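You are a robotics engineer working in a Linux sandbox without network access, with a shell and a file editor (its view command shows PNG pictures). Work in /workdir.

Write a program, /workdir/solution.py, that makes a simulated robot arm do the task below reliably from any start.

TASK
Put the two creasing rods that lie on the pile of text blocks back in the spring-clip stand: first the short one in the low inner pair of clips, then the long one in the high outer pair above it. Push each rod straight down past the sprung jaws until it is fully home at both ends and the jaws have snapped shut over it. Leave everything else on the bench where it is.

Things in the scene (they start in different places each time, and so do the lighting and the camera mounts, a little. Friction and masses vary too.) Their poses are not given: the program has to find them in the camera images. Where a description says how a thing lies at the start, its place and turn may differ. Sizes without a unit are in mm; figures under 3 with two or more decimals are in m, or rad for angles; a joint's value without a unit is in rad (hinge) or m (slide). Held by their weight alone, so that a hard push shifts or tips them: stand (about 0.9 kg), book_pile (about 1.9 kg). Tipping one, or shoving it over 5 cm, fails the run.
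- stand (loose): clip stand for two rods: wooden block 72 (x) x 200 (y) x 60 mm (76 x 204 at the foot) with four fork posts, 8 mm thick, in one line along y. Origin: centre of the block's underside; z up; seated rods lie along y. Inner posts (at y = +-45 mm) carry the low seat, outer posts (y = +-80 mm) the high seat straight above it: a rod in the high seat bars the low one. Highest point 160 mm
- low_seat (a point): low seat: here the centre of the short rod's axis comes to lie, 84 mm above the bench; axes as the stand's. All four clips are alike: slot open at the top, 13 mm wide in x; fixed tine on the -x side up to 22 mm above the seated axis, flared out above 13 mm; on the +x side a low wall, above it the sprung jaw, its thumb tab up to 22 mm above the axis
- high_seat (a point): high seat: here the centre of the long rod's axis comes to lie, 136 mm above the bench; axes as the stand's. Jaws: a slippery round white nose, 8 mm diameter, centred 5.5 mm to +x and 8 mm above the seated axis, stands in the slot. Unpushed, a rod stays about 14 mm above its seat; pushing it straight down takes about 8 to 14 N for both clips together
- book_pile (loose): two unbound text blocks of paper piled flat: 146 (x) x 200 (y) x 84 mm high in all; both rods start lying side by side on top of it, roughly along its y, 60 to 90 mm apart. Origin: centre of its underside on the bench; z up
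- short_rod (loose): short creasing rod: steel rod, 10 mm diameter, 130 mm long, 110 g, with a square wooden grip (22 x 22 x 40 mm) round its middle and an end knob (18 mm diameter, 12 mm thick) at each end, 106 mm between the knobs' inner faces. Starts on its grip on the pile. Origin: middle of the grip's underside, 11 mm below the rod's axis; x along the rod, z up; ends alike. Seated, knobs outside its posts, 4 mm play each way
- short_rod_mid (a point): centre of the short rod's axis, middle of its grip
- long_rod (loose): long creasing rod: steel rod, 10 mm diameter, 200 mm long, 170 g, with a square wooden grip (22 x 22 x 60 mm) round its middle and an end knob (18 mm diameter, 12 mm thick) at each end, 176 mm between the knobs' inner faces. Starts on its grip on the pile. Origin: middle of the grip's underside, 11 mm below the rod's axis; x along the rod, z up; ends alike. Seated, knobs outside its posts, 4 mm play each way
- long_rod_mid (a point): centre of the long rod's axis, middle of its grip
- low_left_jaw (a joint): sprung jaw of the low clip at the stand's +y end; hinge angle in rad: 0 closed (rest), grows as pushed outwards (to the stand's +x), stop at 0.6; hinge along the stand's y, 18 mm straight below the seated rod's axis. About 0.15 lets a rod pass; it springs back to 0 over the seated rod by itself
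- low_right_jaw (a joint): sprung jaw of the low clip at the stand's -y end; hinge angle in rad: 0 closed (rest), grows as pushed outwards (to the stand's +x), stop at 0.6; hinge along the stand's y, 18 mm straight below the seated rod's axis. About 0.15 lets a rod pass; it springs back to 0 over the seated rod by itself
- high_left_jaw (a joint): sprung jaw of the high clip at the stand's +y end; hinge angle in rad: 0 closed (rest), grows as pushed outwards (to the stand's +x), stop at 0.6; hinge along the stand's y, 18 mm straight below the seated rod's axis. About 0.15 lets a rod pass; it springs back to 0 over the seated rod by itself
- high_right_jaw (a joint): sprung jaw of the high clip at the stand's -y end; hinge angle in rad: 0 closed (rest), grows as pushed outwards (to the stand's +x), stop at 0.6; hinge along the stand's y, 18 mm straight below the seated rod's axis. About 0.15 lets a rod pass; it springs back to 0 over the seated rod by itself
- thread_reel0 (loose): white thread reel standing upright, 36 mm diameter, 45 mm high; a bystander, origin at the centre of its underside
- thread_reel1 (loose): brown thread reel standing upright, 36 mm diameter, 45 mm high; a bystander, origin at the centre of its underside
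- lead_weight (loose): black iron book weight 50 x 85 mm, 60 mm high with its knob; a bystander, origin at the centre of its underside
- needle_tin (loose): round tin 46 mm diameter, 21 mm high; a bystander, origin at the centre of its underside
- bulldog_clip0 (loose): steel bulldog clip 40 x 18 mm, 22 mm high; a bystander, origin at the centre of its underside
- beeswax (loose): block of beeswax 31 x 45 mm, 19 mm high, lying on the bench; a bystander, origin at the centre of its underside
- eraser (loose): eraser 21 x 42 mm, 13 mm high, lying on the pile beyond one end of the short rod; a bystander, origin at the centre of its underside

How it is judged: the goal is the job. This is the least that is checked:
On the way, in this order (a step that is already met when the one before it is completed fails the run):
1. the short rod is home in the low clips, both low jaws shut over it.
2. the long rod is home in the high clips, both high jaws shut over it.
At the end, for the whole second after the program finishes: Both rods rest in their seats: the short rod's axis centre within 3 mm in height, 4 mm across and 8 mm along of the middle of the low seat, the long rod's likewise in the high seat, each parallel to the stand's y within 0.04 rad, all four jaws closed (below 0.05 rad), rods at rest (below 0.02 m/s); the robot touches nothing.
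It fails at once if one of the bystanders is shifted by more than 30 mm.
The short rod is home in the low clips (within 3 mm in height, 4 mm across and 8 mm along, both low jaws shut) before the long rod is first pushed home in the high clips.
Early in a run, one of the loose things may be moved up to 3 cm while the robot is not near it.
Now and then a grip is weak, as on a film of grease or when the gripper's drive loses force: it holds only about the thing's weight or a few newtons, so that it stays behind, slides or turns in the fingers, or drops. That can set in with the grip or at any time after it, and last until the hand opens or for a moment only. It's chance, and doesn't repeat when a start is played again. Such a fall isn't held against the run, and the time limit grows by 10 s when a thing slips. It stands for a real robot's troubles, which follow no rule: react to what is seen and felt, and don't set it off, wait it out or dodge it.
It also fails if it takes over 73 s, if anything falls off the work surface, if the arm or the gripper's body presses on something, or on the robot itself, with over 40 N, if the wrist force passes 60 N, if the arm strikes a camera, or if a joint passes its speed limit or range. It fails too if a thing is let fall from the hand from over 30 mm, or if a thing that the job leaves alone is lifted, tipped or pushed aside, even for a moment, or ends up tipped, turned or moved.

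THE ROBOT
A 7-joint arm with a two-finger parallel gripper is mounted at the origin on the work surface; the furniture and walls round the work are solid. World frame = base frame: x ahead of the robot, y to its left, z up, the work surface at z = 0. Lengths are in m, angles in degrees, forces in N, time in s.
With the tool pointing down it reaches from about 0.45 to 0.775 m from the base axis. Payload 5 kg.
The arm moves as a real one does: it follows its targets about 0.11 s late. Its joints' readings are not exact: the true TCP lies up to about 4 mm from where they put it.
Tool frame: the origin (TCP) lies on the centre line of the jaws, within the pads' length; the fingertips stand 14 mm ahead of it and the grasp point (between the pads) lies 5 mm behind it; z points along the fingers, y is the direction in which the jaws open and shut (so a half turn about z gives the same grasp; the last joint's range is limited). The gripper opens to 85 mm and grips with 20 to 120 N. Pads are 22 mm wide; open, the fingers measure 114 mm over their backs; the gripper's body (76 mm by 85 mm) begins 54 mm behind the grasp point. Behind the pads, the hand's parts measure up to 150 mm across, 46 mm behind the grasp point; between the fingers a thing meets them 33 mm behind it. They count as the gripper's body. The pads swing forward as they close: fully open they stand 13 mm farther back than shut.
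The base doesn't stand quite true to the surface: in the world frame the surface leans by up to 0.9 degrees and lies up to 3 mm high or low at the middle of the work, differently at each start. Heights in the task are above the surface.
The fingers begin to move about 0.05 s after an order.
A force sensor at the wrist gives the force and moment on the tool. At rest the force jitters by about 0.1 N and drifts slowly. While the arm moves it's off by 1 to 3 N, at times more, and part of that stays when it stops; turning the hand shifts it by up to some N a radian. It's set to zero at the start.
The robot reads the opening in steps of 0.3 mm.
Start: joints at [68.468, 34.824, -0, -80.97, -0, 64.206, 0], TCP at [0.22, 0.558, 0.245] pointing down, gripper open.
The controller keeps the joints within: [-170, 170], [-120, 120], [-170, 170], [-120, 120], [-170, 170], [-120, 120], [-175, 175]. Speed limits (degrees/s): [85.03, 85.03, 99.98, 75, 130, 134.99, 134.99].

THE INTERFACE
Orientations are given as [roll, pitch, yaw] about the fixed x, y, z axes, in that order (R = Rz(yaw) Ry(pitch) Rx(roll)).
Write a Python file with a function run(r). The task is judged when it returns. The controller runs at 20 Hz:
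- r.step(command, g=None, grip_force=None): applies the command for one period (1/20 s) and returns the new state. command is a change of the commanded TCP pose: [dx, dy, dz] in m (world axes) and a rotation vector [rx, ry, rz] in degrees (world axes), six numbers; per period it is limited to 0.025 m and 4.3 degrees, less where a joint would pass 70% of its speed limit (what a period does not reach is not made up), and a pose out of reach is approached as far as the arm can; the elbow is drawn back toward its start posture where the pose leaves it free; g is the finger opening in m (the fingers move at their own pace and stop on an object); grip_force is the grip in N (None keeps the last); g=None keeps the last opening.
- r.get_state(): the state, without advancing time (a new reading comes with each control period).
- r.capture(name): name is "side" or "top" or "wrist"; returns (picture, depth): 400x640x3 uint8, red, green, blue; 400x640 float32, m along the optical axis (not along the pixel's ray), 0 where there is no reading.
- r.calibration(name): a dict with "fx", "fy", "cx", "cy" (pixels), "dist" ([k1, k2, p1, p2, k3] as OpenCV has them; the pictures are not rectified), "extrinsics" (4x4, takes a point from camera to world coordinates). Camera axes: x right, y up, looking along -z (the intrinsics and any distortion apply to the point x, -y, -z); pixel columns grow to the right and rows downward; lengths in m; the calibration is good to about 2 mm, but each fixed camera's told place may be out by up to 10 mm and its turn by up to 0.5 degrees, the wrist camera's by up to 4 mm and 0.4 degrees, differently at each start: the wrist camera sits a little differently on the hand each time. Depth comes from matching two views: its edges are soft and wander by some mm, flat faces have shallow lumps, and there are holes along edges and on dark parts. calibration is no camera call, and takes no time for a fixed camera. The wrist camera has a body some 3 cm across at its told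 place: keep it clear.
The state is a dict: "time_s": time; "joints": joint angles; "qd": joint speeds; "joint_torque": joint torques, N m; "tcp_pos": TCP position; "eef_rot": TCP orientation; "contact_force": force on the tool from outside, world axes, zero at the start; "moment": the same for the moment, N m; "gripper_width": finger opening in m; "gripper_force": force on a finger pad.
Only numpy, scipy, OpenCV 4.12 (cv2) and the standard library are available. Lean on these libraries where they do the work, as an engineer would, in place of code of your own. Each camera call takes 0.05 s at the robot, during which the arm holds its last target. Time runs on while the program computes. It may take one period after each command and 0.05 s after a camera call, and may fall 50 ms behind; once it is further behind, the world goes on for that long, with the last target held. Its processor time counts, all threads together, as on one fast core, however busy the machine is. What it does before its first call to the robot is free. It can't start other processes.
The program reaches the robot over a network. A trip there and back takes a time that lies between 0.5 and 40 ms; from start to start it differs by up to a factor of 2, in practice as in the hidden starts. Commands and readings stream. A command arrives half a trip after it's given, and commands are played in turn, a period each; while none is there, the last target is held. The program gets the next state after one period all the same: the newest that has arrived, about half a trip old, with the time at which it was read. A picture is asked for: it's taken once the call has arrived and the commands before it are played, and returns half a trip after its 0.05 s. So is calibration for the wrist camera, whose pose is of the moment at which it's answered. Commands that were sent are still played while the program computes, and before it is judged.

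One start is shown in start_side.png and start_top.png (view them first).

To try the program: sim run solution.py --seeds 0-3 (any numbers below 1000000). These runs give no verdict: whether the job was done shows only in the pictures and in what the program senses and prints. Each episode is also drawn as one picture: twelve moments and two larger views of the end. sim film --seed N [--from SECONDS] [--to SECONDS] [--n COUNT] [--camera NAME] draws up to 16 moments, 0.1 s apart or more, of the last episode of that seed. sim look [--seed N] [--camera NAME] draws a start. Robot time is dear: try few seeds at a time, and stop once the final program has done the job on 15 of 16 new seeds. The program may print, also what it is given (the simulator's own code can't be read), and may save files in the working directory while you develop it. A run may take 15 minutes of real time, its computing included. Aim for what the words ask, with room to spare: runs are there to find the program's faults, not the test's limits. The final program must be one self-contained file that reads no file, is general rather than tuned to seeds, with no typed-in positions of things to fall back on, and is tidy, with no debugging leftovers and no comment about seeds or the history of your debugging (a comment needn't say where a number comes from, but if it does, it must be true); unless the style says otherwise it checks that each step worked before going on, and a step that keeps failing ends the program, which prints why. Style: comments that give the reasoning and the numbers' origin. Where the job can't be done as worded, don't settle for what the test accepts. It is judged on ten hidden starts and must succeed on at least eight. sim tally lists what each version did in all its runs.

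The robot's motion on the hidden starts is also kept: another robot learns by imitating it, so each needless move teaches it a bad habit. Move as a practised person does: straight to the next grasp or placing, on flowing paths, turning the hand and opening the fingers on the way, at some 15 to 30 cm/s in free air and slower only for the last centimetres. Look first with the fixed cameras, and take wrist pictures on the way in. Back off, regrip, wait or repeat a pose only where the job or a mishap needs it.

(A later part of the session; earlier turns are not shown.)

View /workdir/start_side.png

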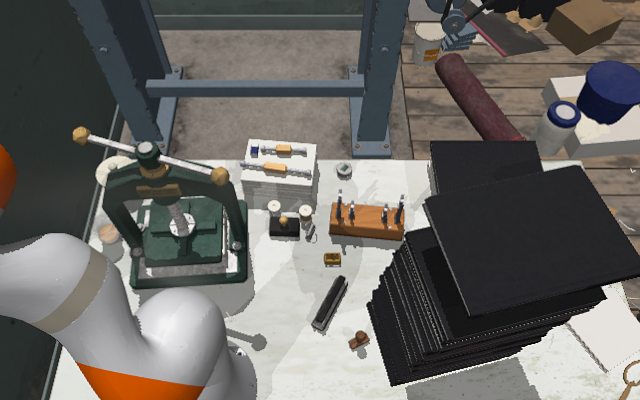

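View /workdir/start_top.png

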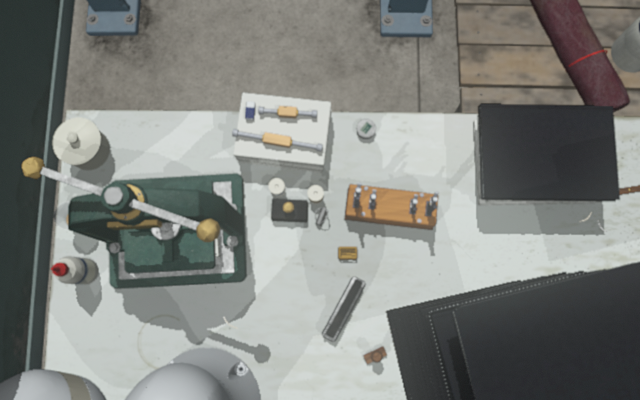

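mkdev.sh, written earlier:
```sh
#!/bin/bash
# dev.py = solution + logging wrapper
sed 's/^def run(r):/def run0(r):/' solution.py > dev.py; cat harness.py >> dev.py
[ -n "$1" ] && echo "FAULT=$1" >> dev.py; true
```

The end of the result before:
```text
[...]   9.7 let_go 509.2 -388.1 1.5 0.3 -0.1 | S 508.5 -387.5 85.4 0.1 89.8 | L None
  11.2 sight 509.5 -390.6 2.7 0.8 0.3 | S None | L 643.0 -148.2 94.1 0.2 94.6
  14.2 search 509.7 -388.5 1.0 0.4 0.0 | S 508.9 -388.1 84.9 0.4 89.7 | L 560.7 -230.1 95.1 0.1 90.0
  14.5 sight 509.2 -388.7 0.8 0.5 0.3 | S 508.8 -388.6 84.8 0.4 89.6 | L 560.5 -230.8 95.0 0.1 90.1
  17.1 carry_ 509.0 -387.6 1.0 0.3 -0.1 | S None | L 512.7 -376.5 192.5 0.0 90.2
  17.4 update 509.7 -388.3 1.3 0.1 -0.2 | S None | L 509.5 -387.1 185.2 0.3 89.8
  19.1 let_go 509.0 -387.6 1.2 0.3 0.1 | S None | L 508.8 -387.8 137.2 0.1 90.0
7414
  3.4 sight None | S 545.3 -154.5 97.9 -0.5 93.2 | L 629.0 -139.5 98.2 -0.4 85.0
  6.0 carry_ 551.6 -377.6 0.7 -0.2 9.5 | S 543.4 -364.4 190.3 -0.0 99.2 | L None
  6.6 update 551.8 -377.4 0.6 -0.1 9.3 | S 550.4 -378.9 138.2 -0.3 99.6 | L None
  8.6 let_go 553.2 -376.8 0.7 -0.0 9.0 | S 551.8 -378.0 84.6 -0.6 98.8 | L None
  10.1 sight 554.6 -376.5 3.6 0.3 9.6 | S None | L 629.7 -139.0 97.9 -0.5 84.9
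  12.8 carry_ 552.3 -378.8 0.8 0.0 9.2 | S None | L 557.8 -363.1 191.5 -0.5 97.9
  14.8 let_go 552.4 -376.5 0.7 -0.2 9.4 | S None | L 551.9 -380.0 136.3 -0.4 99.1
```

```bash
cd /workdir; ./mkdev.sh "Fault({4908:('none','none','tilt')})"; sim run dev.py --seeds 3 | grep -v -e 'stand True'; ./mkdev.sh; sim run dev.py --seeds 20-27 | grep -v -e 'held True' -e 'stand True' -e printed -e drawn -e sight
```

```text
seed 3: ran (24.45 s, 0.07 s of it while the program computed)
  peaks (forces smoothed over 0.04 s; joint_speed as a share of its limit): {'wrist_N': 14.12, 'joint_speed': 0.59}
  printed:
     4.08 sight [ 448.41 -317.94   96.11] [  0.     0.15 118.03] tcp [ 0.34 -0.05 -0.34]
     6.67 held True [ 0.77 -0.48  7.53] [ 0.   -0.05  0.02]
     7.33 held True [ 0.63 -0.43  7.56] [ 0.   -0.01  0.12]
          pushed [ 0.19 -0.02 -1.07] [-2.96 -0.67 12.15]
          seat [-1.59 -0.16 -0.31 -2.15 -0.16 -0.12]
    the short rod is home at 9.1 s
     10.73 sight [ 382.18 -360.78   94.52] [  0.     0.12 118.88] tcp [ 0.34 -0.05 -0.34]
     13.68 held True [ 1.53 -0.48  9.14] [-0.   15.76  0.19]
    long rod, attempt 1, 17.8 s: it turned in the fingers and was laid down for a new grasp
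     17.89 search [ 379.97 -356.85   94.84] [  0.     0.51 119.  ]
     20.39 held True [ 0.54 -0.35  7.67] [ 0.   -0.46 -0.11]
     20.69 held True [ 0.74 -0.23  7.66] [-0.   -0.4  -0.12]
          pushed [ 0.07 -0.01 -0.76] [-2.9  -0.65  9.81]
          seat [-0.95 -0.13 -0.42 -1.42 -0.13 -0.03]
    the long rod is home at 22.5 s
    data/r4908.pkl
seed 3 drawn, picture: /workdir/pics/film_24_3.png
1 run
seed 20: ran (17.4 s, 0.22 s of it while the program computed)
  peaks (forces smoothed over 0.04 s; joint_speed as a share of its limit): {'wrist_N': 11.0, 'joint_speed': 0.36}
          stand False [ 493.09 -410.06    0.  ] [ 0.    0.   -2.39]
          pushed [ 0.15 -0.03 -0.92] [-0.03 -1.59 12.15]
          seat [-1.35  0.09 -0.18 -1.75  0.09 -0.14]
    the short rod is home at 9.1 s
          pushed [-0.01  0.01 -0.51] [ 0.01 -2.28  8.77]
          seat [-1.73 -0.39 -0.17 -1.33 -0.39  0.11]
    the long rod is home at 15.4 s
    data/r7579.pkl
seed 21: ran (18.05 s, 0.12 s of it while the program computed)
  peaks (forces smoothed over 0.04 s; joint_speed as a share of its limit): {'wrist_N': 11.53, 'joint_speed': 0.3}
          stand False [607.24 -90.43   0.  ] [ 0.    0.   12.48]
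          stand False [607.24 -90.43   0.  ] [ 0.    0.   12.48]
          pushed [ 0.09 -0.    0.22] [-2.27  0.43  9.57]
          seat [-1.01 -0.17 -0.18 -0.91 -0.17 -0.11]
    the short rod is home at 10.0 s
          pushed [ 0.14 -0.04 -0.72] [-2.58  0.52 12.1 ]
          seat [-0.86 -0.49 -0.32 -0.6  -0.49 -0.06]
    the long rod is home at 16.1 s
    data/r1642.pkl
seed 22: ran (17.19 s, 0.06 s of it while the program computed)
  peaks (forces smoothed over 0.04 s; joint_speed as a share of its limit): {'wrist_N': 10.45, 'joint_speed': 0.36}
          pushed [ 0.1  -0.06 -0.15] [-0.28  2.62 11.18]
          seat [-1.25 -0.46  0.15 -1.33 -0.46  0.25]
    the short rod is home at 8.8 s
          pushed [ 0.07 -0.05  1.64] [-0.31  2.68 11.32]
          seat [-0.9  -0.26  0.55 -0.44 -0.26  0.84]
    the long rod is home at 15.2 s
    data/r2045.pkl
seed 23: ran (19.4 s, 0.06 s of it while the program computed)
  peaks (forces smoothed over 0.04 s; joint_speed as a share of its limit): {'wrist_N': 12.3, 'joint_speed': 0.35}
    short rod, attempt 1, 5.3 s: it slipped out of the fingers
     5.67 search [ 561.51 -160.86  102.74] [ 0.    0.41 96.36]
          stand False [ 457.25 -382.67    0.  ] [0.  0.  2.9]
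          pushed [ 0.11 -0.06 -0.73] [-5.03  0.37 11.42]
          seat [-1.2  -0.33 -0.16 -1.13 -0.33 -0.18]
    the short rod is home at 11.0 s
          pushed [ 0.04 -0.04  0.15] [-5.22  0.15 10.85]
          seat [-1.6  -0.11 -0.09 -1.33 -0.11 -0.25]
    the long rod is home at 17.4 s
    data/r8923.pkl
seed 24: ran (18.49 s, 0.31 s of it while the program computed)
  peaks (forces smoothed over 0.04 s; joint_speed as a share of its limit): {'wrist_N': 9.53, 'joint_speed': 0.48}
          stand False [610.37 -69.37   0.  ] [ 0.    0.   -2.11]
          stand False [610.37 -69.37   0.  ] [ 0.    0.   -2.11]
          pushed [ 0.15 -0.02 -1.28] [-0.05  0.56 10.06]
          seat [-1.24  0.46 -0.29 -0.89  0.46 -0.29]
    the short rod is home at 10.2 s
          pushed [ 0.13 -0.01 -1.4 ] [0.1  0.34 9.24]
          seat [-1.63 -0.43 -0.71 -0.89 -0.43 -0.56]
    the long rod is home at 16.5 s
    data/r7232.pkl
seed 25: ran (6.9 s, 0.13 s of it while the program computed)
  peaks (forces smoothed over 0.04 s; joint_speed as a share of its limit): {'wrist_N': 9.77, 'joint_speed': 0.3}
    short rod, attempt 1, 5.1 s: it slipped out of the fingers
     5.54 search [ 632.31 -147.9    94.56] [ -0.     0.47 102.5 ]
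    stopped: the short rod lies where the fingers can't get at it
    data/r462.pkl
seed 26: ran (16.9 s, 0.12 s of it while the program computed)
  peaks (forces smoothed over 0.04 s; joint_speed as a share of its limit): {'wrist_N': 10.95, 'joint_speed': 0.45}
          pushed [ 0.03 -0.01 -1.12] [-1.48  1.55 10.53]
          seat [-1.47 -0.06 -0.3  -1.31 -0.06 -0.29]
    the short rod is home at 8.5 s
          pushed [-0.01 -0.01 -1.15] [-2.17  1.47 10.67]
          seat [-1.39  0.02 -0.55 -1.88  0.02 -0.48]
    the long rod is home at 14.9 s
    data/r2382.pkl
seed 27: ran (18.57 s)
  peaks (forces smoothed over 0.04 s; joint_speed as a share of its limit): {'wrist_N': 11.3, 'joint_speed': 0.37}
          pushed [ 0.14 -0.01 -0.55] [-5.05 -0.09 13.27]
          seat [-1.57 -0.31 -0.01 -1.57 -0.31  0.07]
    the short rod is home at 9.6 s
          pushed [ 0.12 -0.   -0.11] [-5.17 -0.22 12.2 ]
          seat [-1.73  0.31  0.25 -0.77  0.31  0.2 ]
    the long rod is home at 16.6 s
    data/r2.pkl
8 run
```

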